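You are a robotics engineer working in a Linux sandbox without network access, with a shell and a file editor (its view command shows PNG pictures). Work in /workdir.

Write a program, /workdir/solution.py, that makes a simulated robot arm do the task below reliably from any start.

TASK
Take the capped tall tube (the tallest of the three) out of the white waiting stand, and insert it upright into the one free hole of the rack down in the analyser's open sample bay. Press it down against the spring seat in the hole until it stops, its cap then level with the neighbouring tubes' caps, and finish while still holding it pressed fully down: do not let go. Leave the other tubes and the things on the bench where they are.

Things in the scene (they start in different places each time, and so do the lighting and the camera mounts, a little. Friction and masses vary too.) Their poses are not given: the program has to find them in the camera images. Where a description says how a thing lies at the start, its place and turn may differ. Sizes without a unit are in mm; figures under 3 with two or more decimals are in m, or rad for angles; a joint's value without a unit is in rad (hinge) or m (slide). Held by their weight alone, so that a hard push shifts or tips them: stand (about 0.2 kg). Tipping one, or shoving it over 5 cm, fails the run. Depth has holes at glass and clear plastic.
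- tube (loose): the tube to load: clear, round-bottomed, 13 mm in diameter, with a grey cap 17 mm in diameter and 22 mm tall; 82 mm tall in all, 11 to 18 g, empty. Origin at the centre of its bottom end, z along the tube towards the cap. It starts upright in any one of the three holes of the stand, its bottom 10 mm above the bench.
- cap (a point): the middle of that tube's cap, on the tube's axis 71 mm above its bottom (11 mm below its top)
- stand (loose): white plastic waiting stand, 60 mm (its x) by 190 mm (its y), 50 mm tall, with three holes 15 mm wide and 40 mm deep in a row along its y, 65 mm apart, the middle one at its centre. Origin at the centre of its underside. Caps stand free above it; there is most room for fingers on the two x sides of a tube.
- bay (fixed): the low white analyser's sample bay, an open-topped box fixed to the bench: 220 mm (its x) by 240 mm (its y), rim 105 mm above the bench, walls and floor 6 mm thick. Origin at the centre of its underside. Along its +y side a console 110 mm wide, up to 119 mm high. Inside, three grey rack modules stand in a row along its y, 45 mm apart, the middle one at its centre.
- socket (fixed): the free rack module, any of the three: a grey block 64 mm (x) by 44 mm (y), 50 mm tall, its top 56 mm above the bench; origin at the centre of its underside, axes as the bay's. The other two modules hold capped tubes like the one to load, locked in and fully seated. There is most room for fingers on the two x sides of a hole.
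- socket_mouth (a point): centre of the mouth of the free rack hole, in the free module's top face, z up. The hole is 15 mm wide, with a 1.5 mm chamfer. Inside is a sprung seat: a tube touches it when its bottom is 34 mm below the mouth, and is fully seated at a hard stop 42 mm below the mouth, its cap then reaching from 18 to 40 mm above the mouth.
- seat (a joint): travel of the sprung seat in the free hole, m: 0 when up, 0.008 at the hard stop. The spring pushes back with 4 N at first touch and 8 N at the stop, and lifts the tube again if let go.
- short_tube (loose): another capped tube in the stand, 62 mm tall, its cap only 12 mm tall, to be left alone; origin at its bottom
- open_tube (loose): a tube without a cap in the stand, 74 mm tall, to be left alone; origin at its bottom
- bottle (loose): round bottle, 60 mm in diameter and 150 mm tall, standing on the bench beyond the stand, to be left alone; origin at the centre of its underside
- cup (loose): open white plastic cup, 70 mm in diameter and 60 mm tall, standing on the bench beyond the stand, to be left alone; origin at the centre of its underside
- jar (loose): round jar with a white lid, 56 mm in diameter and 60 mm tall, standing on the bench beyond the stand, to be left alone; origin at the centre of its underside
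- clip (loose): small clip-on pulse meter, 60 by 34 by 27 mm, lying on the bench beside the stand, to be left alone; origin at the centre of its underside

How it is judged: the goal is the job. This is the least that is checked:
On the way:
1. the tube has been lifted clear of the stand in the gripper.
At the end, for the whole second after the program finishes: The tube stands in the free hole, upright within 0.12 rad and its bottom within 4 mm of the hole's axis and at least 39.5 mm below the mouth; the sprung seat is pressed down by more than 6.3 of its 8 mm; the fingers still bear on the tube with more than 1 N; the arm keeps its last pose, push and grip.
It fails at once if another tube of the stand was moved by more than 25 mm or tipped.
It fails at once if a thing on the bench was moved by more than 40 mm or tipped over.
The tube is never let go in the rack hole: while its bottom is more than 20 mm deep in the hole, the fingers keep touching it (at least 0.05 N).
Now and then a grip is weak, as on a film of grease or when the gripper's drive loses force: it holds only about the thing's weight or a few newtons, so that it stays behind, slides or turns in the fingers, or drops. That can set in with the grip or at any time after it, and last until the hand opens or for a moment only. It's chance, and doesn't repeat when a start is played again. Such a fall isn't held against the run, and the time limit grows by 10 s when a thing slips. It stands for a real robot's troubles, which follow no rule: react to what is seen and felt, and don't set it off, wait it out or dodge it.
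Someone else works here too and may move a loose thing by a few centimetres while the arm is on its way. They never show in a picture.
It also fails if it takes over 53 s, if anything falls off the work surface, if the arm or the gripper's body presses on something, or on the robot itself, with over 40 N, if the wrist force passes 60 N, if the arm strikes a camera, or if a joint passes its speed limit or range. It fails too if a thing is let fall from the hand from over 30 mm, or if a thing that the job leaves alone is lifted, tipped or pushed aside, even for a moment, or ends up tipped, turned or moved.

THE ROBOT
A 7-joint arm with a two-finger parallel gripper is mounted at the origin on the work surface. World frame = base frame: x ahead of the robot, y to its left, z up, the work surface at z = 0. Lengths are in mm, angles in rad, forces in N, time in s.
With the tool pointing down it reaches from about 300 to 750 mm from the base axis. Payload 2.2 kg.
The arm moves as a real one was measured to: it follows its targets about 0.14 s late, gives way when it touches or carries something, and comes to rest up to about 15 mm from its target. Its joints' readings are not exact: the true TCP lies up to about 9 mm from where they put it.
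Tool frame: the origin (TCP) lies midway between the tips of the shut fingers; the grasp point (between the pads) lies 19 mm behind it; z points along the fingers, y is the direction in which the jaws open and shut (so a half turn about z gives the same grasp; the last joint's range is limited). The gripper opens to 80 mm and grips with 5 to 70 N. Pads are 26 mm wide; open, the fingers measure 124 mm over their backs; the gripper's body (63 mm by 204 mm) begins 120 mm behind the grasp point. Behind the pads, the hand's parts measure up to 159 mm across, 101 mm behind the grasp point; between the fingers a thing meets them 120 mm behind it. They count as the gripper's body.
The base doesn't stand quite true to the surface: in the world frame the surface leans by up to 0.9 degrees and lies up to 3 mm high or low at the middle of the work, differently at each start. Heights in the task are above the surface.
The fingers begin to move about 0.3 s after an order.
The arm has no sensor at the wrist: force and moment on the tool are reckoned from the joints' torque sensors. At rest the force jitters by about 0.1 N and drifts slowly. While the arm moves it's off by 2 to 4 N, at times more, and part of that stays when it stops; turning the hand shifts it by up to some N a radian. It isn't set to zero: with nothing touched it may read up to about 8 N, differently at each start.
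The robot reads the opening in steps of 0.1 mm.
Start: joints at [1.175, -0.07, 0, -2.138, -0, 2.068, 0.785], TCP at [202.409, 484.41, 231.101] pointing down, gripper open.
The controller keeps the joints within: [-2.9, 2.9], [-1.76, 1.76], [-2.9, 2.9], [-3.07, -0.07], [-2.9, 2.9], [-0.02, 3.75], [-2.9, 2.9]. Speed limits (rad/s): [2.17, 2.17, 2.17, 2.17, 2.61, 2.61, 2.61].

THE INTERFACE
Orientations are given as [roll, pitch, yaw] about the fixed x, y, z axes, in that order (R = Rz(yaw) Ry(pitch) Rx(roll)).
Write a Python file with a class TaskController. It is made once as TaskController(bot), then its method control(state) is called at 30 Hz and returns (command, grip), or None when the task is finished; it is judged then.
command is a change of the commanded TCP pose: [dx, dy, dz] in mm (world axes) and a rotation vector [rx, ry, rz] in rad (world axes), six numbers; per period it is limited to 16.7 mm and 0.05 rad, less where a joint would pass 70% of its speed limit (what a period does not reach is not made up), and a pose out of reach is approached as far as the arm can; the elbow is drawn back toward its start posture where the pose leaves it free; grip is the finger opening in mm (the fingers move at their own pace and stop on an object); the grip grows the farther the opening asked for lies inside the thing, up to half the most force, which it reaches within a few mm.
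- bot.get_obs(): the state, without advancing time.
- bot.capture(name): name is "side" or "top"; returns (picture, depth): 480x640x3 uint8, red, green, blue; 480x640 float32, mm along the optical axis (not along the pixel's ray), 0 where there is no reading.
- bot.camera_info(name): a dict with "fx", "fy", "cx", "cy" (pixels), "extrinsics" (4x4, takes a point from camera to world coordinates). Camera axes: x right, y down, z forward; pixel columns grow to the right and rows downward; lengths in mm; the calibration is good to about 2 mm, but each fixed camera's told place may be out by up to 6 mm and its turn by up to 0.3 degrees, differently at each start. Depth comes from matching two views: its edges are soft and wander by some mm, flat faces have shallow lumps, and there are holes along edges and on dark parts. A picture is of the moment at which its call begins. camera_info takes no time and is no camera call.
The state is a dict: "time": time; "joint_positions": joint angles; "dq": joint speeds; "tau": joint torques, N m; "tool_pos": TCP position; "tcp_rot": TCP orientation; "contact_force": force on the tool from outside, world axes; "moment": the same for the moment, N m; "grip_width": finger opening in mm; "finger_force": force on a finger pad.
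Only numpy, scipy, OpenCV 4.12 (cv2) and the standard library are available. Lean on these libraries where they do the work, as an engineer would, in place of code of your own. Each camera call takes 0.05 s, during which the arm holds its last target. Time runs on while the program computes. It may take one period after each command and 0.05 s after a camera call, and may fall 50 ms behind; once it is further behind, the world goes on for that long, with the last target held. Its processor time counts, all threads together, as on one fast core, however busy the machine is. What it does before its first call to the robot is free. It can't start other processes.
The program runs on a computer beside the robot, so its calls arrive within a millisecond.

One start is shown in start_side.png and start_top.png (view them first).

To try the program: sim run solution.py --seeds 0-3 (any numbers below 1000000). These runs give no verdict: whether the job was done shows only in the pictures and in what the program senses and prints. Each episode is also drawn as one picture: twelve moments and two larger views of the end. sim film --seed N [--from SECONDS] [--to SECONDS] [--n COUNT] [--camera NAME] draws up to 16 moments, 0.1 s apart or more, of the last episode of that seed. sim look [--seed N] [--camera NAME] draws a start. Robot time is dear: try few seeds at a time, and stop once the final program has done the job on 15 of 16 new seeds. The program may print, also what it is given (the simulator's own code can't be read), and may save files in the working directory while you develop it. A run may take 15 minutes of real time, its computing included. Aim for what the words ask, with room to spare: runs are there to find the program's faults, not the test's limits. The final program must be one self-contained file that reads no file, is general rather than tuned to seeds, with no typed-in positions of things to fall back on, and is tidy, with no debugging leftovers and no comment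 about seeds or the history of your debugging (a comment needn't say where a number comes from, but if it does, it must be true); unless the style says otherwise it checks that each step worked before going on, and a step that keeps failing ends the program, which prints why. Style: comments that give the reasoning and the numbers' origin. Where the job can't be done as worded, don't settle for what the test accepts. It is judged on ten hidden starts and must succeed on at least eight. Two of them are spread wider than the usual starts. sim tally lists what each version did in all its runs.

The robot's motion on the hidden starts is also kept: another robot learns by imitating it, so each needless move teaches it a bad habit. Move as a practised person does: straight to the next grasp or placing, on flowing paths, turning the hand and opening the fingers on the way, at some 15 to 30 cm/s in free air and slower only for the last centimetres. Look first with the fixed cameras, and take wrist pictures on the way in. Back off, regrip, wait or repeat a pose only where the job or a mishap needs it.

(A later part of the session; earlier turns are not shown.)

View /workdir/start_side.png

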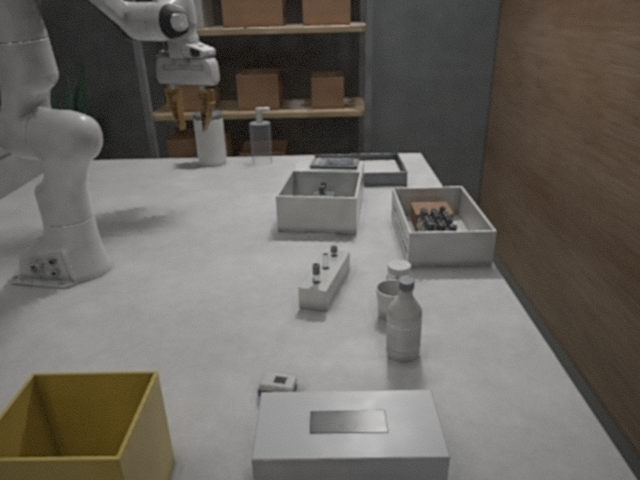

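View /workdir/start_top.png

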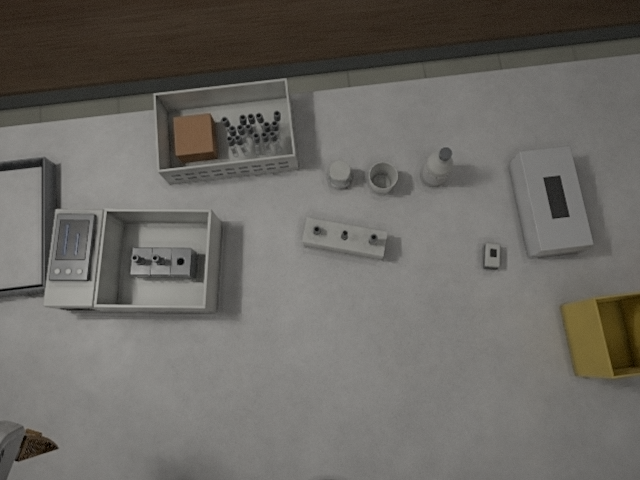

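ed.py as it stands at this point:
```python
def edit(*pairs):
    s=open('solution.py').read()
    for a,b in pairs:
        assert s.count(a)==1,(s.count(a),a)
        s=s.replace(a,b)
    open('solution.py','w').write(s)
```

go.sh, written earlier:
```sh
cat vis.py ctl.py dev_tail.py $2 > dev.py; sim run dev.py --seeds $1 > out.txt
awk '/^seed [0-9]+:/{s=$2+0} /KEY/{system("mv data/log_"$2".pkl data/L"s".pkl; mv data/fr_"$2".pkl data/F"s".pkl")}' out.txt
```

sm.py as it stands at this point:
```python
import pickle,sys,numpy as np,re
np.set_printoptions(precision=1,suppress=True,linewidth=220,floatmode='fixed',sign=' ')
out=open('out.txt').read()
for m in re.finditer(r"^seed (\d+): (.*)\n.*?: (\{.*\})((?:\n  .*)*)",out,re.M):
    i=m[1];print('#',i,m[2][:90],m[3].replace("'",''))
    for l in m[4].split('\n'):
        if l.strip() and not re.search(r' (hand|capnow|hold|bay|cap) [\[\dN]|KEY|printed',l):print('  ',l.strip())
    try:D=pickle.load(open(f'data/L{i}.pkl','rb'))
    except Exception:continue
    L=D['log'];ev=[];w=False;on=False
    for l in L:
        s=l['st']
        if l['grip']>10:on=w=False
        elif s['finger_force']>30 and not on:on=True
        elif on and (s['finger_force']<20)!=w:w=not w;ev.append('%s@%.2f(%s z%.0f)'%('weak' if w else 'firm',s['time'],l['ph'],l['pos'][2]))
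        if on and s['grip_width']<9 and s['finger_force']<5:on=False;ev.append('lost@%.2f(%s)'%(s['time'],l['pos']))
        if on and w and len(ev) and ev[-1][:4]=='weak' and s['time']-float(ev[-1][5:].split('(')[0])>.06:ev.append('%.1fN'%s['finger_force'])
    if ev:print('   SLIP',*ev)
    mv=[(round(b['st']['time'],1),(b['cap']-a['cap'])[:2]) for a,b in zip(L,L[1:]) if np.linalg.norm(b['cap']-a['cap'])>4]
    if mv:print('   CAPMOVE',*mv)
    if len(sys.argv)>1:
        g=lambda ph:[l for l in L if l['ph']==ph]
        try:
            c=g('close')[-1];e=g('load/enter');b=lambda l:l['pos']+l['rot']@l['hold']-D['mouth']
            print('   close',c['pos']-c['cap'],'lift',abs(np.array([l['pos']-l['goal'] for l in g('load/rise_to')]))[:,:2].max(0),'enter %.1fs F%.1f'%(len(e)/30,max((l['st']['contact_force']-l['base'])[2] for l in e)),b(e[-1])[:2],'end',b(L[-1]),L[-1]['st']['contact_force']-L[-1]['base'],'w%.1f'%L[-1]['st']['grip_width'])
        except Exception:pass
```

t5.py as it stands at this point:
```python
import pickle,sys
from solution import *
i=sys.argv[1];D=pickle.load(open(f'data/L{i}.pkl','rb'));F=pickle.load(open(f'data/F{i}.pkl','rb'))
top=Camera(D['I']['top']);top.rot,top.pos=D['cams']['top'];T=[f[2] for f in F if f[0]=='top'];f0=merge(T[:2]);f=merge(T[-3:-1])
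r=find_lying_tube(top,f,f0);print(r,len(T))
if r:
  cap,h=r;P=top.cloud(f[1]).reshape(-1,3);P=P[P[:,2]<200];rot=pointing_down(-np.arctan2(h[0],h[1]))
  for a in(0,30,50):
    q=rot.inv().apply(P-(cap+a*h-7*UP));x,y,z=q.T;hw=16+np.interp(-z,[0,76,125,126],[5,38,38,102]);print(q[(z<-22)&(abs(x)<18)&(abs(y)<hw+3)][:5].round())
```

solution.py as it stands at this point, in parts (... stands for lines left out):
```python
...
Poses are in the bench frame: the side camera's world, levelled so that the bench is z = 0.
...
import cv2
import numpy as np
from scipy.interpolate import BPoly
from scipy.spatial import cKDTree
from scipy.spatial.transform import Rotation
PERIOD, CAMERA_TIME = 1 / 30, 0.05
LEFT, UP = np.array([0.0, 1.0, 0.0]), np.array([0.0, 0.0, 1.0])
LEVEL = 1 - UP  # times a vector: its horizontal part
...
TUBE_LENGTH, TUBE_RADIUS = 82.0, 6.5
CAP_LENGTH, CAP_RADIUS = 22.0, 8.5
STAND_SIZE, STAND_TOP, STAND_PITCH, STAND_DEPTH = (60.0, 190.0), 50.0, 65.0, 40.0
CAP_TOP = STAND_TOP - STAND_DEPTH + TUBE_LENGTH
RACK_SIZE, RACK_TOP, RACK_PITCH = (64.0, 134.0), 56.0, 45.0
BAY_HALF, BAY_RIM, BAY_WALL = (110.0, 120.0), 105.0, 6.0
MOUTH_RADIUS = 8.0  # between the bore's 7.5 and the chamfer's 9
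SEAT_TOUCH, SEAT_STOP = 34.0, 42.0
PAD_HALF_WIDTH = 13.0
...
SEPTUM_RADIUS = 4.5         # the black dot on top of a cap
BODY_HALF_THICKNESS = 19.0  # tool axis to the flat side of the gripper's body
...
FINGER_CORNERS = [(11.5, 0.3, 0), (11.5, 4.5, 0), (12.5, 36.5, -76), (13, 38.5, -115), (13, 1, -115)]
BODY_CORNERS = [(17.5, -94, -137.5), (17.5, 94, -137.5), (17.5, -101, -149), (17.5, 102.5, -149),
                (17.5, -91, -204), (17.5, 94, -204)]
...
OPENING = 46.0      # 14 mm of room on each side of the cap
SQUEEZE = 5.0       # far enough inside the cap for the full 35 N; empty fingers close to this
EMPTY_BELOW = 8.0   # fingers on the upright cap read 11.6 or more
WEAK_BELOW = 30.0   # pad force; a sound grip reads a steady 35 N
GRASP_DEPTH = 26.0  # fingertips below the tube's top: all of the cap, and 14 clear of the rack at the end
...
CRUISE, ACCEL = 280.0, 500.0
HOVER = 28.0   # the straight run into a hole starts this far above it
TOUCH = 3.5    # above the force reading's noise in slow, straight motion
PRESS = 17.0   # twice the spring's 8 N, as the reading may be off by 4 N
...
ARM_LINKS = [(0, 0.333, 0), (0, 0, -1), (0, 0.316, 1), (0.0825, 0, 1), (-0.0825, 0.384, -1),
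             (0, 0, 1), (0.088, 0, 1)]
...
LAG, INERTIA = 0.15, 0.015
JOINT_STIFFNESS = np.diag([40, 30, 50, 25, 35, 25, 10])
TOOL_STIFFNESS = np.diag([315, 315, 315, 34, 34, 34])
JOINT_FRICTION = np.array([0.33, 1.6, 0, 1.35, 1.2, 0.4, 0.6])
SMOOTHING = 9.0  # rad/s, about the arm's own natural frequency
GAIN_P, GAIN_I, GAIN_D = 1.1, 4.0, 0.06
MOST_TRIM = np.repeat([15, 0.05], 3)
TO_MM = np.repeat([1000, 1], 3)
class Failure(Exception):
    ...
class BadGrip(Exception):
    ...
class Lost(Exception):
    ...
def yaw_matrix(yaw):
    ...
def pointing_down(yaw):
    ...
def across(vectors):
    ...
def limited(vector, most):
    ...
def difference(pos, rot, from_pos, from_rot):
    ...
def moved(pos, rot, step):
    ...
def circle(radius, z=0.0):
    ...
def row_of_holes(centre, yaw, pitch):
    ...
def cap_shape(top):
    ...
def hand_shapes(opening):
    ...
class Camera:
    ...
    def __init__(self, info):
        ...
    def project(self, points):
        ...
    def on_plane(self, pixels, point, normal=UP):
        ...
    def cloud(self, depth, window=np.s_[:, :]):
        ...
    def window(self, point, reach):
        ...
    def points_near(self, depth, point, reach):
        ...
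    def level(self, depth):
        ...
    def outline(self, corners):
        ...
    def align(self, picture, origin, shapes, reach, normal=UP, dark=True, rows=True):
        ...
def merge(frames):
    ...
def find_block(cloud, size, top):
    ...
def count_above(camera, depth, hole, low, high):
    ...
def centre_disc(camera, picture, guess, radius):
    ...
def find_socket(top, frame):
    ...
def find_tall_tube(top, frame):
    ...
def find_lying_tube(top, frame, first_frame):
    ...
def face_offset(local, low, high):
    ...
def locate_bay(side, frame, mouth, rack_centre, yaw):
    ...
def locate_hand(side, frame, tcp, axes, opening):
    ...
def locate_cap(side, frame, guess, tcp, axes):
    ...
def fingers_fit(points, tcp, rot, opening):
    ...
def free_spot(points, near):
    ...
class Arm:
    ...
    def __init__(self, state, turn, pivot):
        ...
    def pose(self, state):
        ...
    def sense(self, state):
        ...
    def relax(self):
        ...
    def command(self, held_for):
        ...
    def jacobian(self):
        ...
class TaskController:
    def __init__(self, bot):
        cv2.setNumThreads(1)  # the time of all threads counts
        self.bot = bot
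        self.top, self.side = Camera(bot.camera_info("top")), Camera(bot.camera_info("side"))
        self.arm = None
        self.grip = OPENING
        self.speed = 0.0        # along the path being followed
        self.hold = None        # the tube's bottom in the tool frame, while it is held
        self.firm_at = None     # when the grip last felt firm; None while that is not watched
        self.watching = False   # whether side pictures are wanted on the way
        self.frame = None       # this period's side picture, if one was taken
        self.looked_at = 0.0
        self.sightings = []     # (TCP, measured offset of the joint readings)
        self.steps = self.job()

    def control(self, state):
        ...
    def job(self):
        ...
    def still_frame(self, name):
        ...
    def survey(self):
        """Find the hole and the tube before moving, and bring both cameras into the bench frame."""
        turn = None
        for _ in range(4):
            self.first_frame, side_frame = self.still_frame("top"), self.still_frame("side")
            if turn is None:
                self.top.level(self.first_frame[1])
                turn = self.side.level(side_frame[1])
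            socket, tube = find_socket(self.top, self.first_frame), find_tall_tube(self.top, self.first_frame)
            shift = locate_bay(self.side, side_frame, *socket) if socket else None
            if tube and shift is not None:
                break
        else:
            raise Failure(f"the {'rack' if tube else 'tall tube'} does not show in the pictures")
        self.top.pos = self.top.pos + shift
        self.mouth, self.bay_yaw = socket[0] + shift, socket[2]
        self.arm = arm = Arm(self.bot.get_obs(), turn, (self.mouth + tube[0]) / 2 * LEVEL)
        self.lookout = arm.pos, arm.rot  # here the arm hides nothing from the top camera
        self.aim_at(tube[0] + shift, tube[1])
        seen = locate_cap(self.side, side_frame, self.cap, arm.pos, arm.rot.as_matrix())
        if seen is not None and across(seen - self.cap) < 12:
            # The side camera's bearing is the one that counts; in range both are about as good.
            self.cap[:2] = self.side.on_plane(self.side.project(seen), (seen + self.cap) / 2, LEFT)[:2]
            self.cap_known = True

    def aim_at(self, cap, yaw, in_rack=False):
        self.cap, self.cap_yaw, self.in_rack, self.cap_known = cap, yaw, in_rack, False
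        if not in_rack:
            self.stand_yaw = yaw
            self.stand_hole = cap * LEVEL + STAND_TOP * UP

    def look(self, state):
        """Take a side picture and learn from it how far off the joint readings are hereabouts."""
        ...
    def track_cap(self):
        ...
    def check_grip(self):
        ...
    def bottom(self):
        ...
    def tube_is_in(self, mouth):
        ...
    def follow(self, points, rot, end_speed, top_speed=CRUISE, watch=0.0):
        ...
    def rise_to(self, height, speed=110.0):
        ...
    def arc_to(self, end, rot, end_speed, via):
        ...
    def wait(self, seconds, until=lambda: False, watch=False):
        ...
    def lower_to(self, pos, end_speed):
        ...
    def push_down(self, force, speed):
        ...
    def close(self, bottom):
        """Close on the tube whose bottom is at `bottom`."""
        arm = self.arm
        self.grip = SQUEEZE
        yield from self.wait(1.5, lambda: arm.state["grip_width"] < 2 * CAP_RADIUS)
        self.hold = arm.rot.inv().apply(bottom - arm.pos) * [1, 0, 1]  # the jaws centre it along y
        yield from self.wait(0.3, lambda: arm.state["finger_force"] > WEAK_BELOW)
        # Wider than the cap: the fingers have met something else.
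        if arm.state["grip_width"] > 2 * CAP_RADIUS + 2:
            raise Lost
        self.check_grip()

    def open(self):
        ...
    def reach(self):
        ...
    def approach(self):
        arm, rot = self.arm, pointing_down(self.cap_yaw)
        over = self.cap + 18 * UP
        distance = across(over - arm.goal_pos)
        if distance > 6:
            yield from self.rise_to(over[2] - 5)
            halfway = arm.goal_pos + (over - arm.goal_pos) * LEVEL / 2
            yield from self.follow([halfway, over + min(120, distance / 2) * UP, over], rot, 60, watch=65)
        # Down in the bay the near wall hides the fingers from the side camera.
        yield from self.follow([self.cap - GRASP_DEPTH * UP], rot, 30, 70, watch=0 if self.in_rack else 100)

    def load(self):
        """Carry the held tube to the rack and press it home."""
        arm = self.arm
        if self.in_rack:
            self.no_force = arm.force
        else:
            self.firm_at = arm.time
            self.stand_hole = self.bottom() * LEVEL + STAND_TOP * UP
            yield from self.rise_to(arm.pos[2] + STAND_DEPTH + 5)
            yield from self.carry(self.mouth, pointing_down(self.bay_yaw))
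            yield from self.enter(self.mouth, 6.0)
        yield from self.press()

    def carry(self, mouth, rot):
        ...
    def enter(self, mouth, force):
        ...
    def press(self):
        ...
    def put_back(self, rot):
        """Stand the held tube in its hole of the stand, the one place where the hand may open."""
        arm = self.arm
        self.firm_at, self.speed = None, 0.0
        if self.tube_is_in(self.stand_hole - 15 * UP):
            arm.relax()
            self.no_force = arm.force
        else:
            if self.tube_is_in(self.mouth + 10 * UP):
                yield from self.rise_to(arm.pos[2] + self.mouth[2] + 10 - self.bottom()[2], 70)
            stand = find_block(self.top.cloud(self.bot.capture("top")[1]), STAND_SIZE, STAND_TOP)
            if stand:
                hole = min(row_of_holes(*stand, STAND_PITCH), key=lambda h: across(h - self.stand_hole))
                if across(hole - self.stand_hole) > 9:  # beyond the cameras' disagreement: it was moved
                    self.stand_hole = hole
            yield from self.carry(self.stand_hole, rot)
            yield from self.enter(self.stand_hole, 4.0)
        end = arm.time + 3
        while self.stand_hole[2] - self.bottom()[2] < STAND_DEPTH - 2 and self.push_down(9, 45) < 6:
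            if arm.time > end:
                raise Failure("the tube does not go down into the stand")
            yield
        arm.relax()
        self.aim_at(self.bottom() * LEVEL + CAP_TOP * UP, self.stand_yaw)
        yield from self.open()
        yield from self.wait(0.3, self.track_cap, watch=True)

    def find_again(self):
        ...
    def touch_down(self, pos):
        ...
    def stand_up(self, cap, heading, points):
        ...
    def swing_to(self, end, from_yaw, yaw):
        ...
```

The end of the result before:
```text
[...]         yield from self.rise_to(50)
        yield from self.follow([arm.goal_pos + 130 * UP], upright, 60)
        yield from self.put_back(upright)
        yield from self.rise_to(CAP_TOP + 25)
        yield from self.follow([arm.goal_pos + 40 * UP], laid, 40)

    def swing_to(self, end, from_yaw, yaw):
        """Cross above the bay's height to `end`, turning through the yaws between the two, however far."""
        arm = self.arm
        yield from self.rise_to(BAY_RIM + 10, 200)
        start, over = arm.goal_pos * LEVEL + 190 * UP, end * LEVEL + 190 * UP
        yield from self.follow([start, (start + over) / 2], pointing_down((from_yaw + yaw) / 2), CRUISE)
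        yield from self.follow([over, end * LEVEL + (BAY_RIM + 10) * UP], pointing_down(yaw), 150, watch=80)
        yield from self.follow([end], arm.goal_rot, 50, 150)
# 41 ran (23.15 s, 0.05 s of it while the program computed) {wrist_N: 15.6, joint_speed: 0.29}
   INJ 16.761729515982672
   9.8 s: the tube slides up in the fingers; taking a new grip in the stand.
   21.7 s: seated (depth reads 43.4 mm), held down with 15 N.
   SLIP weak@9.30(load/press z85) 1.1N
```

```bash
cd /workdir; python3 - <<'E'
from ed import edit
edit(("""            yield from self.follow([halfway, over + min(120, distance / 2) * UP, over], rot, 60, watch=65)
""","""            for _ in self.follow([halfway, over + min(120, distance / 2) * UP, over], rot, 60, watch=65):
                # One early picture, while a moved stand still costs no more than a slight bend.
                self.watching |= self.looked_at == 0 and across(over - arm.pos) < 220
                yield
        unloaded = arm.force[2]
"""),
("""        yield from self.follow([self.cap - GRASP_DEPTH * UP], rot, 30, 70, watch=0 if self.in_rack else 100)
""","""        for _ in self.follow([self.cap - GRASP_DEPTH * UP], rot, 30, 70, watch=0 if self.in_rack else 100):
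            if arm.force[2] - unloaded > 3 * TOUCH:  # a fingertip has landed on something
                raise Lost
            yield
"""),
("""        if self.in_rack:
            self.no_force = arm.force
        else:
""","        if not self.in_rack:\n"),
("""        # Wider than the cap:""","""        self.no_force = arm.force
        # Wider than the cap:"""),
("""        if self.tube_is_in(self.stand_hole - 15 * UP):
            arm.relax()
            self.no_force = arm.force
""","""        if self.tube_is_in(self.stand_hole + 5 * UP):
            arm.relax()
            arm.goal_pos = (self.stand_hole - arm.rot.apply(self.hold)) * LEVEL + arm.goal_pos * UP
"""),
("            yield from self.enter(self.stand_hole, 4.0)\n","        yield from self.enter(self.stand_hole, 5.0)\n"),
("""        self.watching = False   # whether""","""        self.no_force = None    # what the force reads with nothing touched
        self.watching = False   # whether"""),
("""    def aim_at(self, cap, yaw, in_rack=False):
""",'''    def aim_at(self, cap, yaw, in_rack=False):
        """Make the standing tube whose top is at `cap` the next thing to grasp."""
'''),
("            self.cap_known = True\n","            self.cap_known = True  # by both cameras: later side pictures only check that it stays\n"),
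)
E
cat > chk.py <<'E'
import pickle,sys
from solution import *
np.set_printoptions(precision=1,suppress=True,linewidth=220)
for i in range(int(sys.argv[1]),int(sys.argv[2])+1):
    D=pickle.load(open(f'data/L{i}.pkl','rb'));F=pickle.load(open(f'data/F{i}.pkl','rb'))
    top=Camera(D['I']['top']);top.rot,top.pos=D['cams']['top'];a,b=F[0][2],F[-1][2];c,y=find_block(top.cloud(a[1]),STAND_SIZE,50);o=[]
    for h in row_of_holes(c,y,65):
        if across(h-D['cap'])>20:o.append((centre_disc(top,b[0],h+28*UP,4.5)-centre_disc(top,a[0],h+28*UP,4.5))[:2])
    print(i,'other tubes moved',*o)
L=D['log'];t=np.array([l['st']['time'] for l in L]);p=np.array([l['st']['tool_pos'] for l in L])
print((np.linalg.norm(np.diff(p,axis=0),axis=1)/np.diff(t))[::2].round().astype(int))
E
bash go.sh 45-52; python3 sm.py v; python3 chk.py 45 52
```

```text
# 45 ran (12.54 s, 0.06 s of it while the program computed) {wrist_N: 15.87, joint_speed: 0.39}
   11.1 s: seated (depth reads 45.1 mm), held down with 15 N.
   close [  0.4  -0.3 -26.4] lift [ 1.3  0.8] enter 0.7s F1.9 [ 0.5 -0.1] end [  1.7  -0.5 -45.1] [-1.1 -0.7 15.1] w13.5
# 46 ran (12.47 s, 0.08 s of it while the program computed) {wrist_N: 16.83, joint_speed: 0.36}
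   11.0 s: seated (depth reads 43.5 mm), held down with 15 N.
   close [  0.9  -0.0 -26.5] lift [ 1.4  1.2] enter 0.7s F1.6 [ 1.6 -0.2] end [  2.5  -0.7 -43.5] [-2.0 -1.7 15.1] w13.5
# 47 ran (12.19 s, 0.07 s of it while the program computed) {wrist_N: 15.03, joint_speed: 0.37}
   10.7 s: seated (depth reads 43.3 mm), held down with 15 N.
   close [  0.7  -0.2 -27.5] lift [ 1.4  1.3] enter 0.7s F0.8 [ 0.5  0.2] end [  1.7   1.1 -43.3] [-2.9  0.1 15.0] w13.5
# 48 ran (12.48 s) {wrist_N: 17.61, joint_speed: 0.41}
   11.1 s: seated (depth reads 43.0 mm), held down with 15 N.
   close [  1.0  -0.3 -26.6] lift [ 1.3  1.3] enter 0.7s F1.0 [ 0.8 -0.1] end [  1.8  -0.3 -43.0] [-2.3 -1.0 14.9] w13.5
# 49 ran (11.68 s) {wrist_N: 14.15, joint_speed: 0.32}
   10.3 s: seated (depth reads 44.4 mm), held down with 15 N.
   close [  0.7   0.1 -27.6] lift [ 1.4  1.3] enter 0.6s F0.1 [ 0.3  0.4] end [  1.5   1.2 -44.4] [-1.2  1.5 14.8] w13.5
# 50 ran (12.52 s) {wrist_N: 15.01, joint_speed: 0.44}
   11.1 s: seated (depth reads 46.6 mm), held down with 15 N.
   close [  0.9  -0.1 -26.5] lift [ 1.4  1.3] enter 0.7s F1.7 [ 2.1  0.4] end [  3.2   0.5 -46.6] [-0.6  0.8 14.9] w13.5
# 51 ran (11.92 s, 0.07 s of it while the program computed) {wrist_N: 17.29, joint_speed: 0.35}
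   10.4 s: seated (depth reads 44.1 mm), held down with 16 N.
   close [ -0.2  -0.5 -25.7] lift [ 0.6  1.6] enter 0.7s F1.8 [ 0.4  0.0] end [  1.2  -0.4 -44.1] [-3.6 -0.7 16.5] w13.5
# 52 ran (11.98 s) {wrist_N: 15.29, joint_speed: 0.38}
   10.6 s: seated (depth reads 45.7 mm), held down with 16 N.
   close [  0.3   0.1 -27.9] lift [ 1.2  1.4] enter 0.7s F1.4 [-0.1  0.5] end [  0.5   1.2 -45.7] [-3.4  0.3 16.5] w13.5
45 other tubes moved [0. 0.] [ 0.2 -0.2]
46 other tubes moved [-0.2  0. ] [0.  0.2]
47 other tubes moved [-0.5  0.4] [ 0.2 -0. ]
48 other tubes moved [-1.2  1.4] [-0.5  2.1]
49 other tubes moved [-0.6  0.7] [-1.6  0.8]
50 other tubes moved [-0.2 -0. ] [0. 0.]
51 other tubes moved [-0.5 -0.4] [ 0.4 -0.7]
52 other tubes moved [-0.2 -0.2] [ 0.2 -0. ]
[  0   4  25  55  80 112 142 172 210 240 260 268 271 273 276 279 284 282 282 282 280 281 280 278 278 279 277 277 270 262 267 274 279 288 272 297 321 288 262 237 223 218 204 177 140 102  85  77  75  73  72  68  66  62
  53  44  32  17   9   8   7   6   5   6   6   5   1   6  26  47  76  98 110 110 103  97 112 145 187 225 250 258 254 248 253 264 273 281 281 273 276 279 281 282 282 281 283 279 265 242 200 180 150 126 109  85  74  55
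  38  38  53  52  48  42  36  30  25  24  25  26  28  29  27  25  26  29  30  35  41  46  47  47  47  46  42  14   5   8  14  21  27  29   6   1   1   1]
```

```bash
cd /workdir; sim run solution.py --seeds 5000-5015 > final.txt; grep -v "printed\|drawn" final.txt | sed 's/peaks.*limit)://'; python3 - <<'E'
import re,cv2,numpy as np
P=re.findall(r'picture: (\S+)',open('final.txt').read());I=[cv2.imread(p)[675:] for p in P]
cv2.imwrite('a.png',np.vstack([np.hstack([cv2.resize(i[90:350,790:1020],None,fx=2,fy=2,interpolation=2) for i in I[k:k+4]]) for k in range(0,16,4)]))
E
```

View /workdir/a.png

```text
seed 5000: ran (11.52 s)
   {'wrist_N': 15.6, 'joint_speed': 0.38}
    10.2 s: seated (depth reads 42.4 mm), held down with 15 N.
seed 5001: ran (12.28 s)
   {'wrist_N': 14.64, 'joint_speed': 0.41}
    11.0 s: seated (depth reads 45.3 mm), held down with 15 N.
seed 5002: ran (12.48 s)
   {'wrist_N': 17.71, 'joint_speed': 0.38}
    11.2 s: seated (depth reads 43.9 mm), held down with 17 N.
seed 5003: ran (12.22 s)
   {'wrist_N': 15.15, 'joint_speed': 0.33}
    10.9 s: seated (depth reads 45.3 mm), held down with 15 N.
seed 5004: ran (12.22 s)
   {'wrist_N': 16.51, 'joint_speed': 0.37}
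    10.9 s: seated (depth reads 44.0 mm), held down with 15 N.
seed 5005: ran (11.65 s)
   {'wrist_N': 14.16, 'joint_speed': 0.46}
    10.3 s: seated (depth reads 45.8 mm), held down with 15 N.
seed 5006: ran (11.88 s)
   {'wrist_N': 16.87, 'joint_speed': 0.36}
    10.6 s: seated (depth reads 46.2 mm), held down with 15 N.
seed 5007: ran (12.72 s)
   {'wrist_N': 15.74, 'joint_speed': 0.42}
    11.4 s: seated (depth reads 44.6 mm), held down with 15 N.
seed 5008: ran (12.38 s)
   {'wrist_N': 16.52, 'joint_speed': 0.41}
    11.1 s: seated (depth reads 45.5 mm), held down with 15 N.
seed 5009: ran (12.42 s)
   {'wrist_N': 15.39, 'joint_speed': 0.38}
    11.1 s: seated (depth reads 44.0 mm), held down with 15 N.
seed 5010: ran (12.18 s)
   {'wrist_N': 16.31, 'joint_speed': 0.37}
    10.9 s: seated (depth reads 43.8 mm), held down with 15 N.
seed 5011: ran (11.92 s)
   {'wrist_N': 14.81, 'joint_speed': 0.39}
    10.6 s: seated (depth reads 45.3 mm), held down with 15 N.
seed 5012: ran (11.92 s)
   {'wrist_N': 15.45, 'joint_speed': 0.34}
    10.6 s: seated (depth reads 44.1 mm), held down with 15 N.
seed 5013: ran (12.85 s)
   {'wrist_N': 15.89, 'joint_speed': 0.47}
    11.6 s: seated (depth reads 43.8 mm), held down with 15 N.
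seed 5014: ran (14.03 s)
   {'wrist_N': 15.3, 'joint_speed': 0.32}
    5.4 s: the grip has gone weak; taking a new grip in the stand.
    12.7 s: seated (depth reads 45.1 mm), held down with 15 N.
seed 5015: ran (11.28 s)
   {'wrist_N': 16.11, 'joint_speed': 0.33}
    10.0 s: seated (depth reads 45.2 mm), held down with 15 N.
16 run
```

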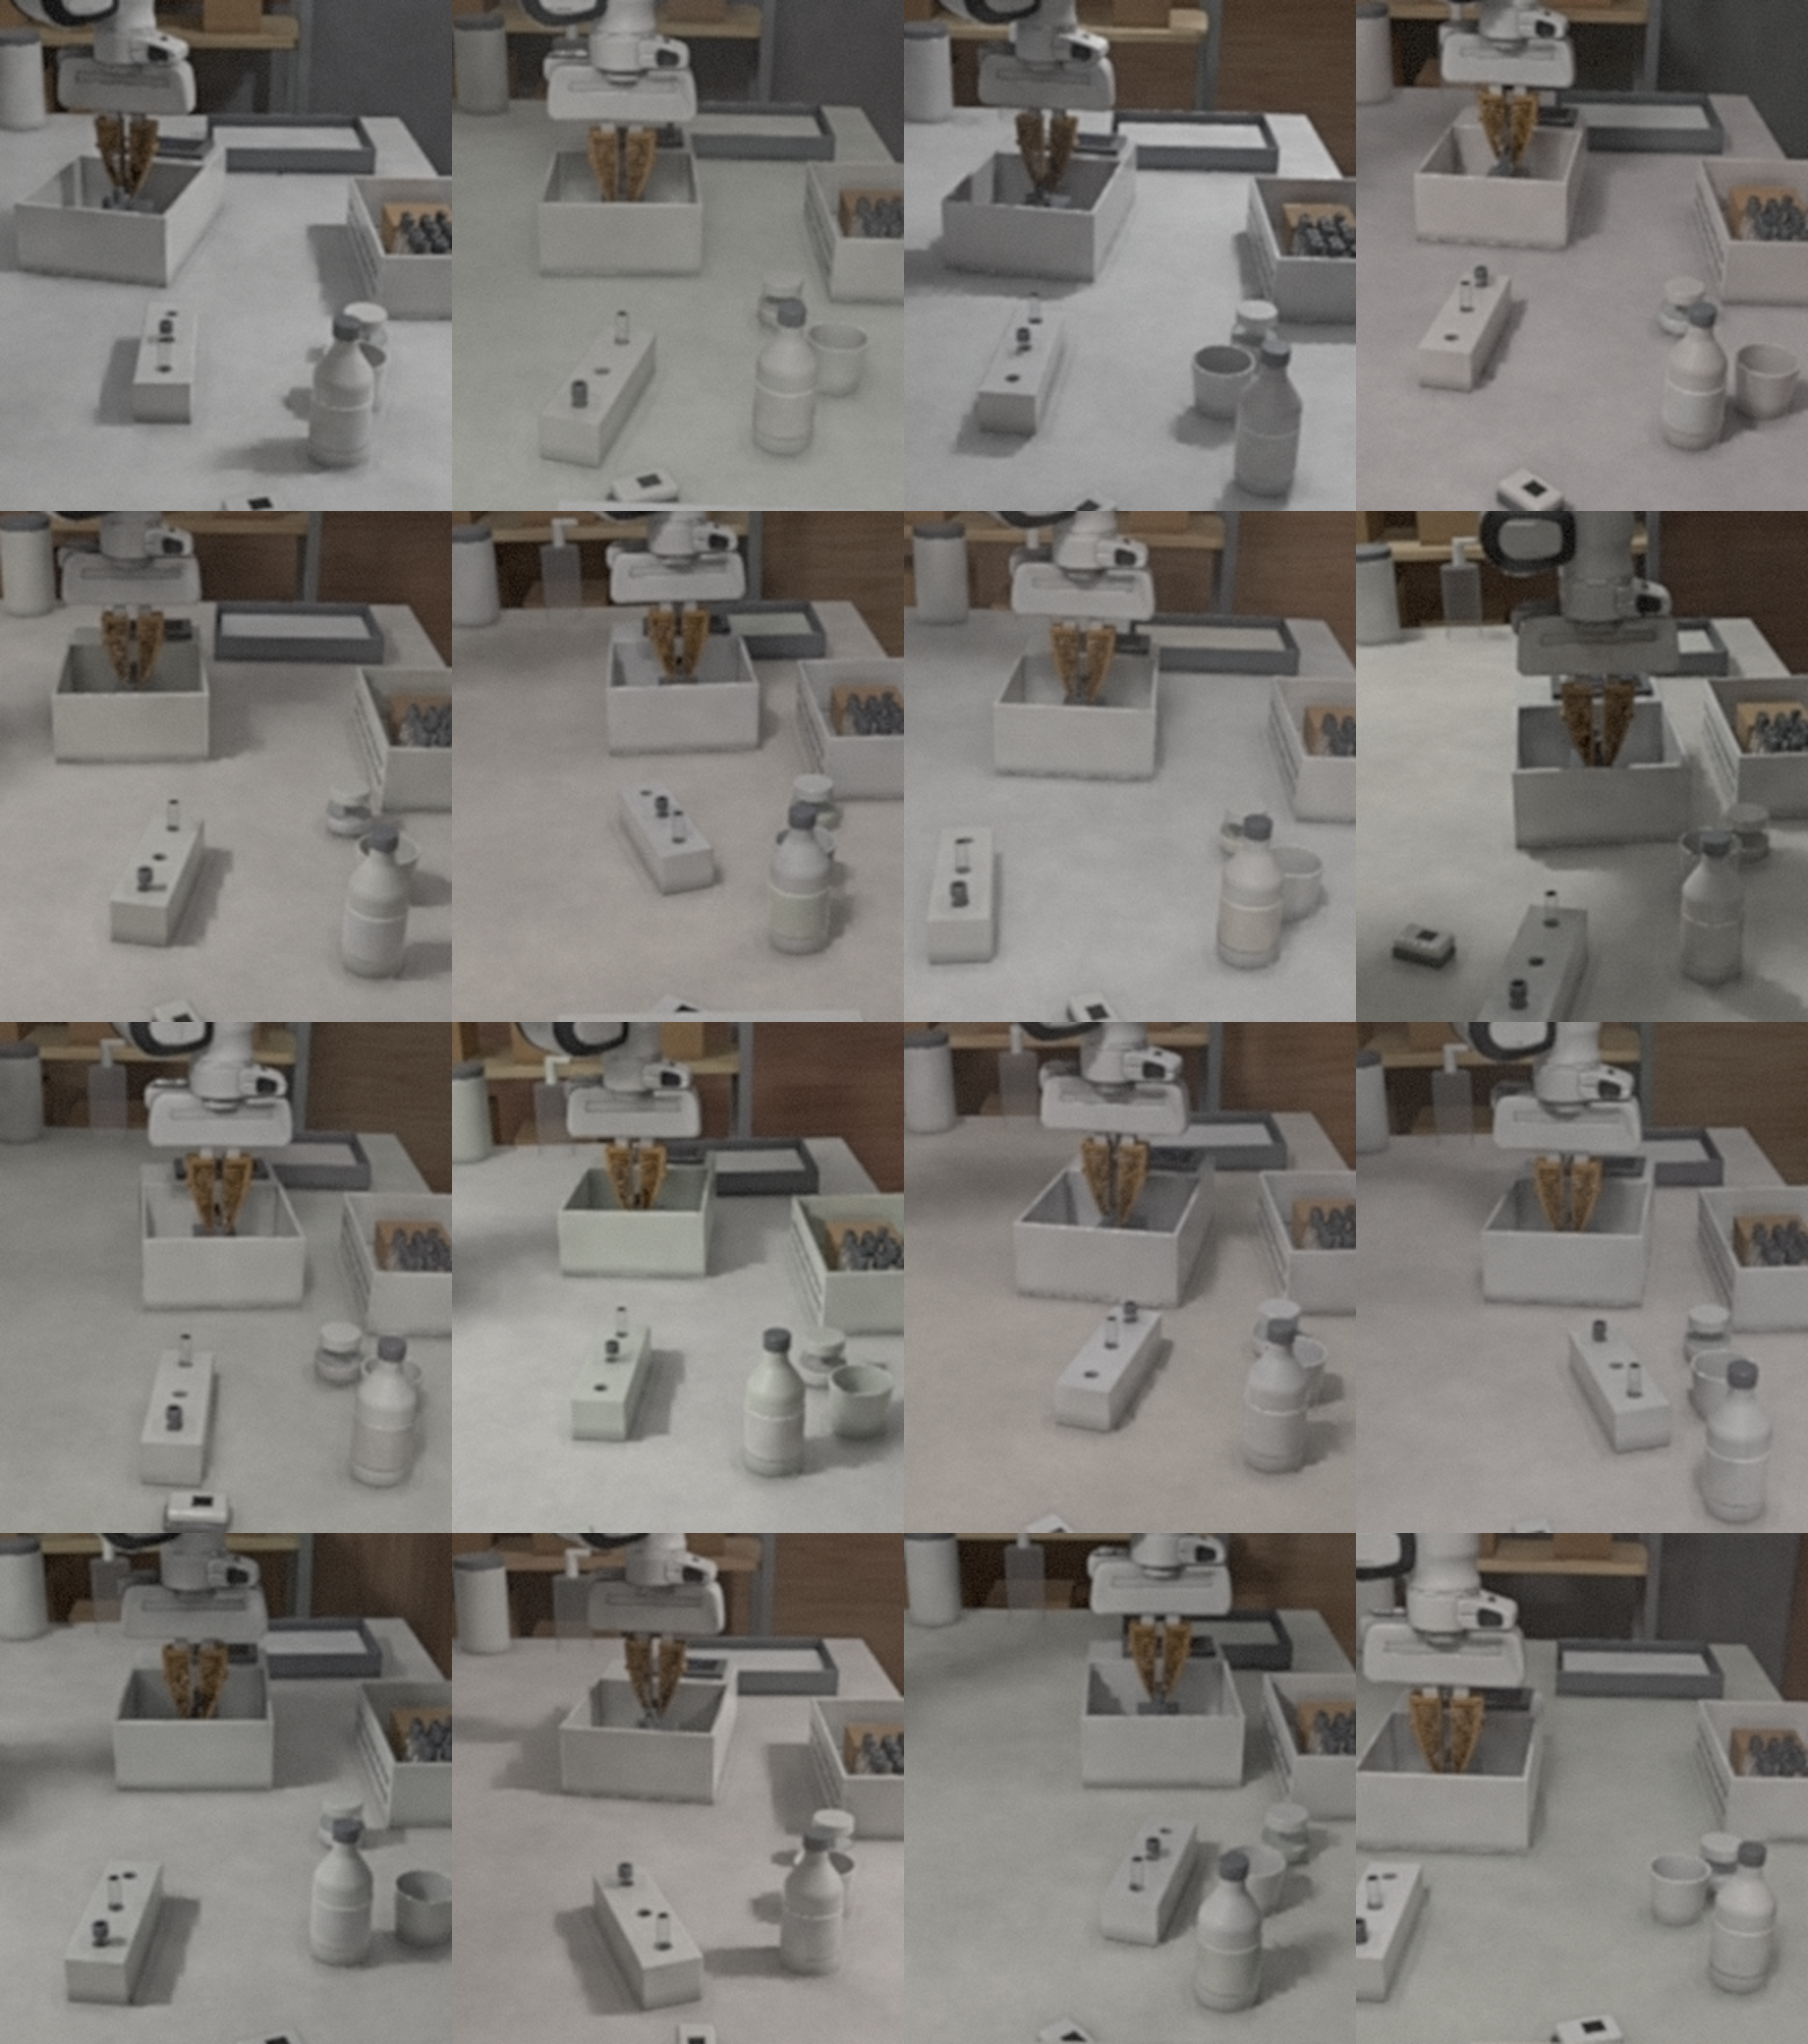

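```bash
cd /workdir; sim tally | tail -8; grep -n -i "seed\|pickle\|debug\|^import\|^from" solution.py; wc -l solution.py
```

```text
version 8, dev.py: 6 runs, on seeds 32-37; peak wrist force 18 N, highest fall 98 mm, largest shift of a thing to be left alone 7 mm
version 9, dev.py: 40 runs, on seeds 100-139; peak wrist force 0 N, highest fall 0 mm, largest shift of a thing to be left alone 0 mm
version 10, dev.py: 3 runs, on seeds 40-42; peak wrist force 17 N, highest fall 10 mm, largest shift of a thing to be left alone 3 mm
version 11, dev.py: 2 runs, on seeds 43-44; peak wrist force 18 N, highest fall 18 mm, largest shift of a thing to be left alone 2 mm
version 12, dev.py: 3 runs, on seeds 34-36; peak wrist force 16 N, highest fall 100 mm, largest shift of a thing to be left alone 2 mm
version 13, dev.py: 1 runs, on seeds 41; peak wrist force 16 N, highest fall 6 mm, largest shift of a thing to be left alone 2 mm
version 14, dev.py: 8 runs, on seeds 45-52; peak wrist force 18 N, highest fall 0 mm, largest shift of a thing to be left alone 2 mm
version 15, solution.py as it stands: 16 runs, on seeds 5000-5015; peak wrist force 18 N, highest fall 0 mm, largest shift of a thing to be left alone 2 mm
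10:import cv2
11:import numpy as np
12:from scipy.interpolate import BPoly
13:from scipy.spatial import cKDTree
14:from scipy.spatial.transform import Rotation
952 solution.py
```

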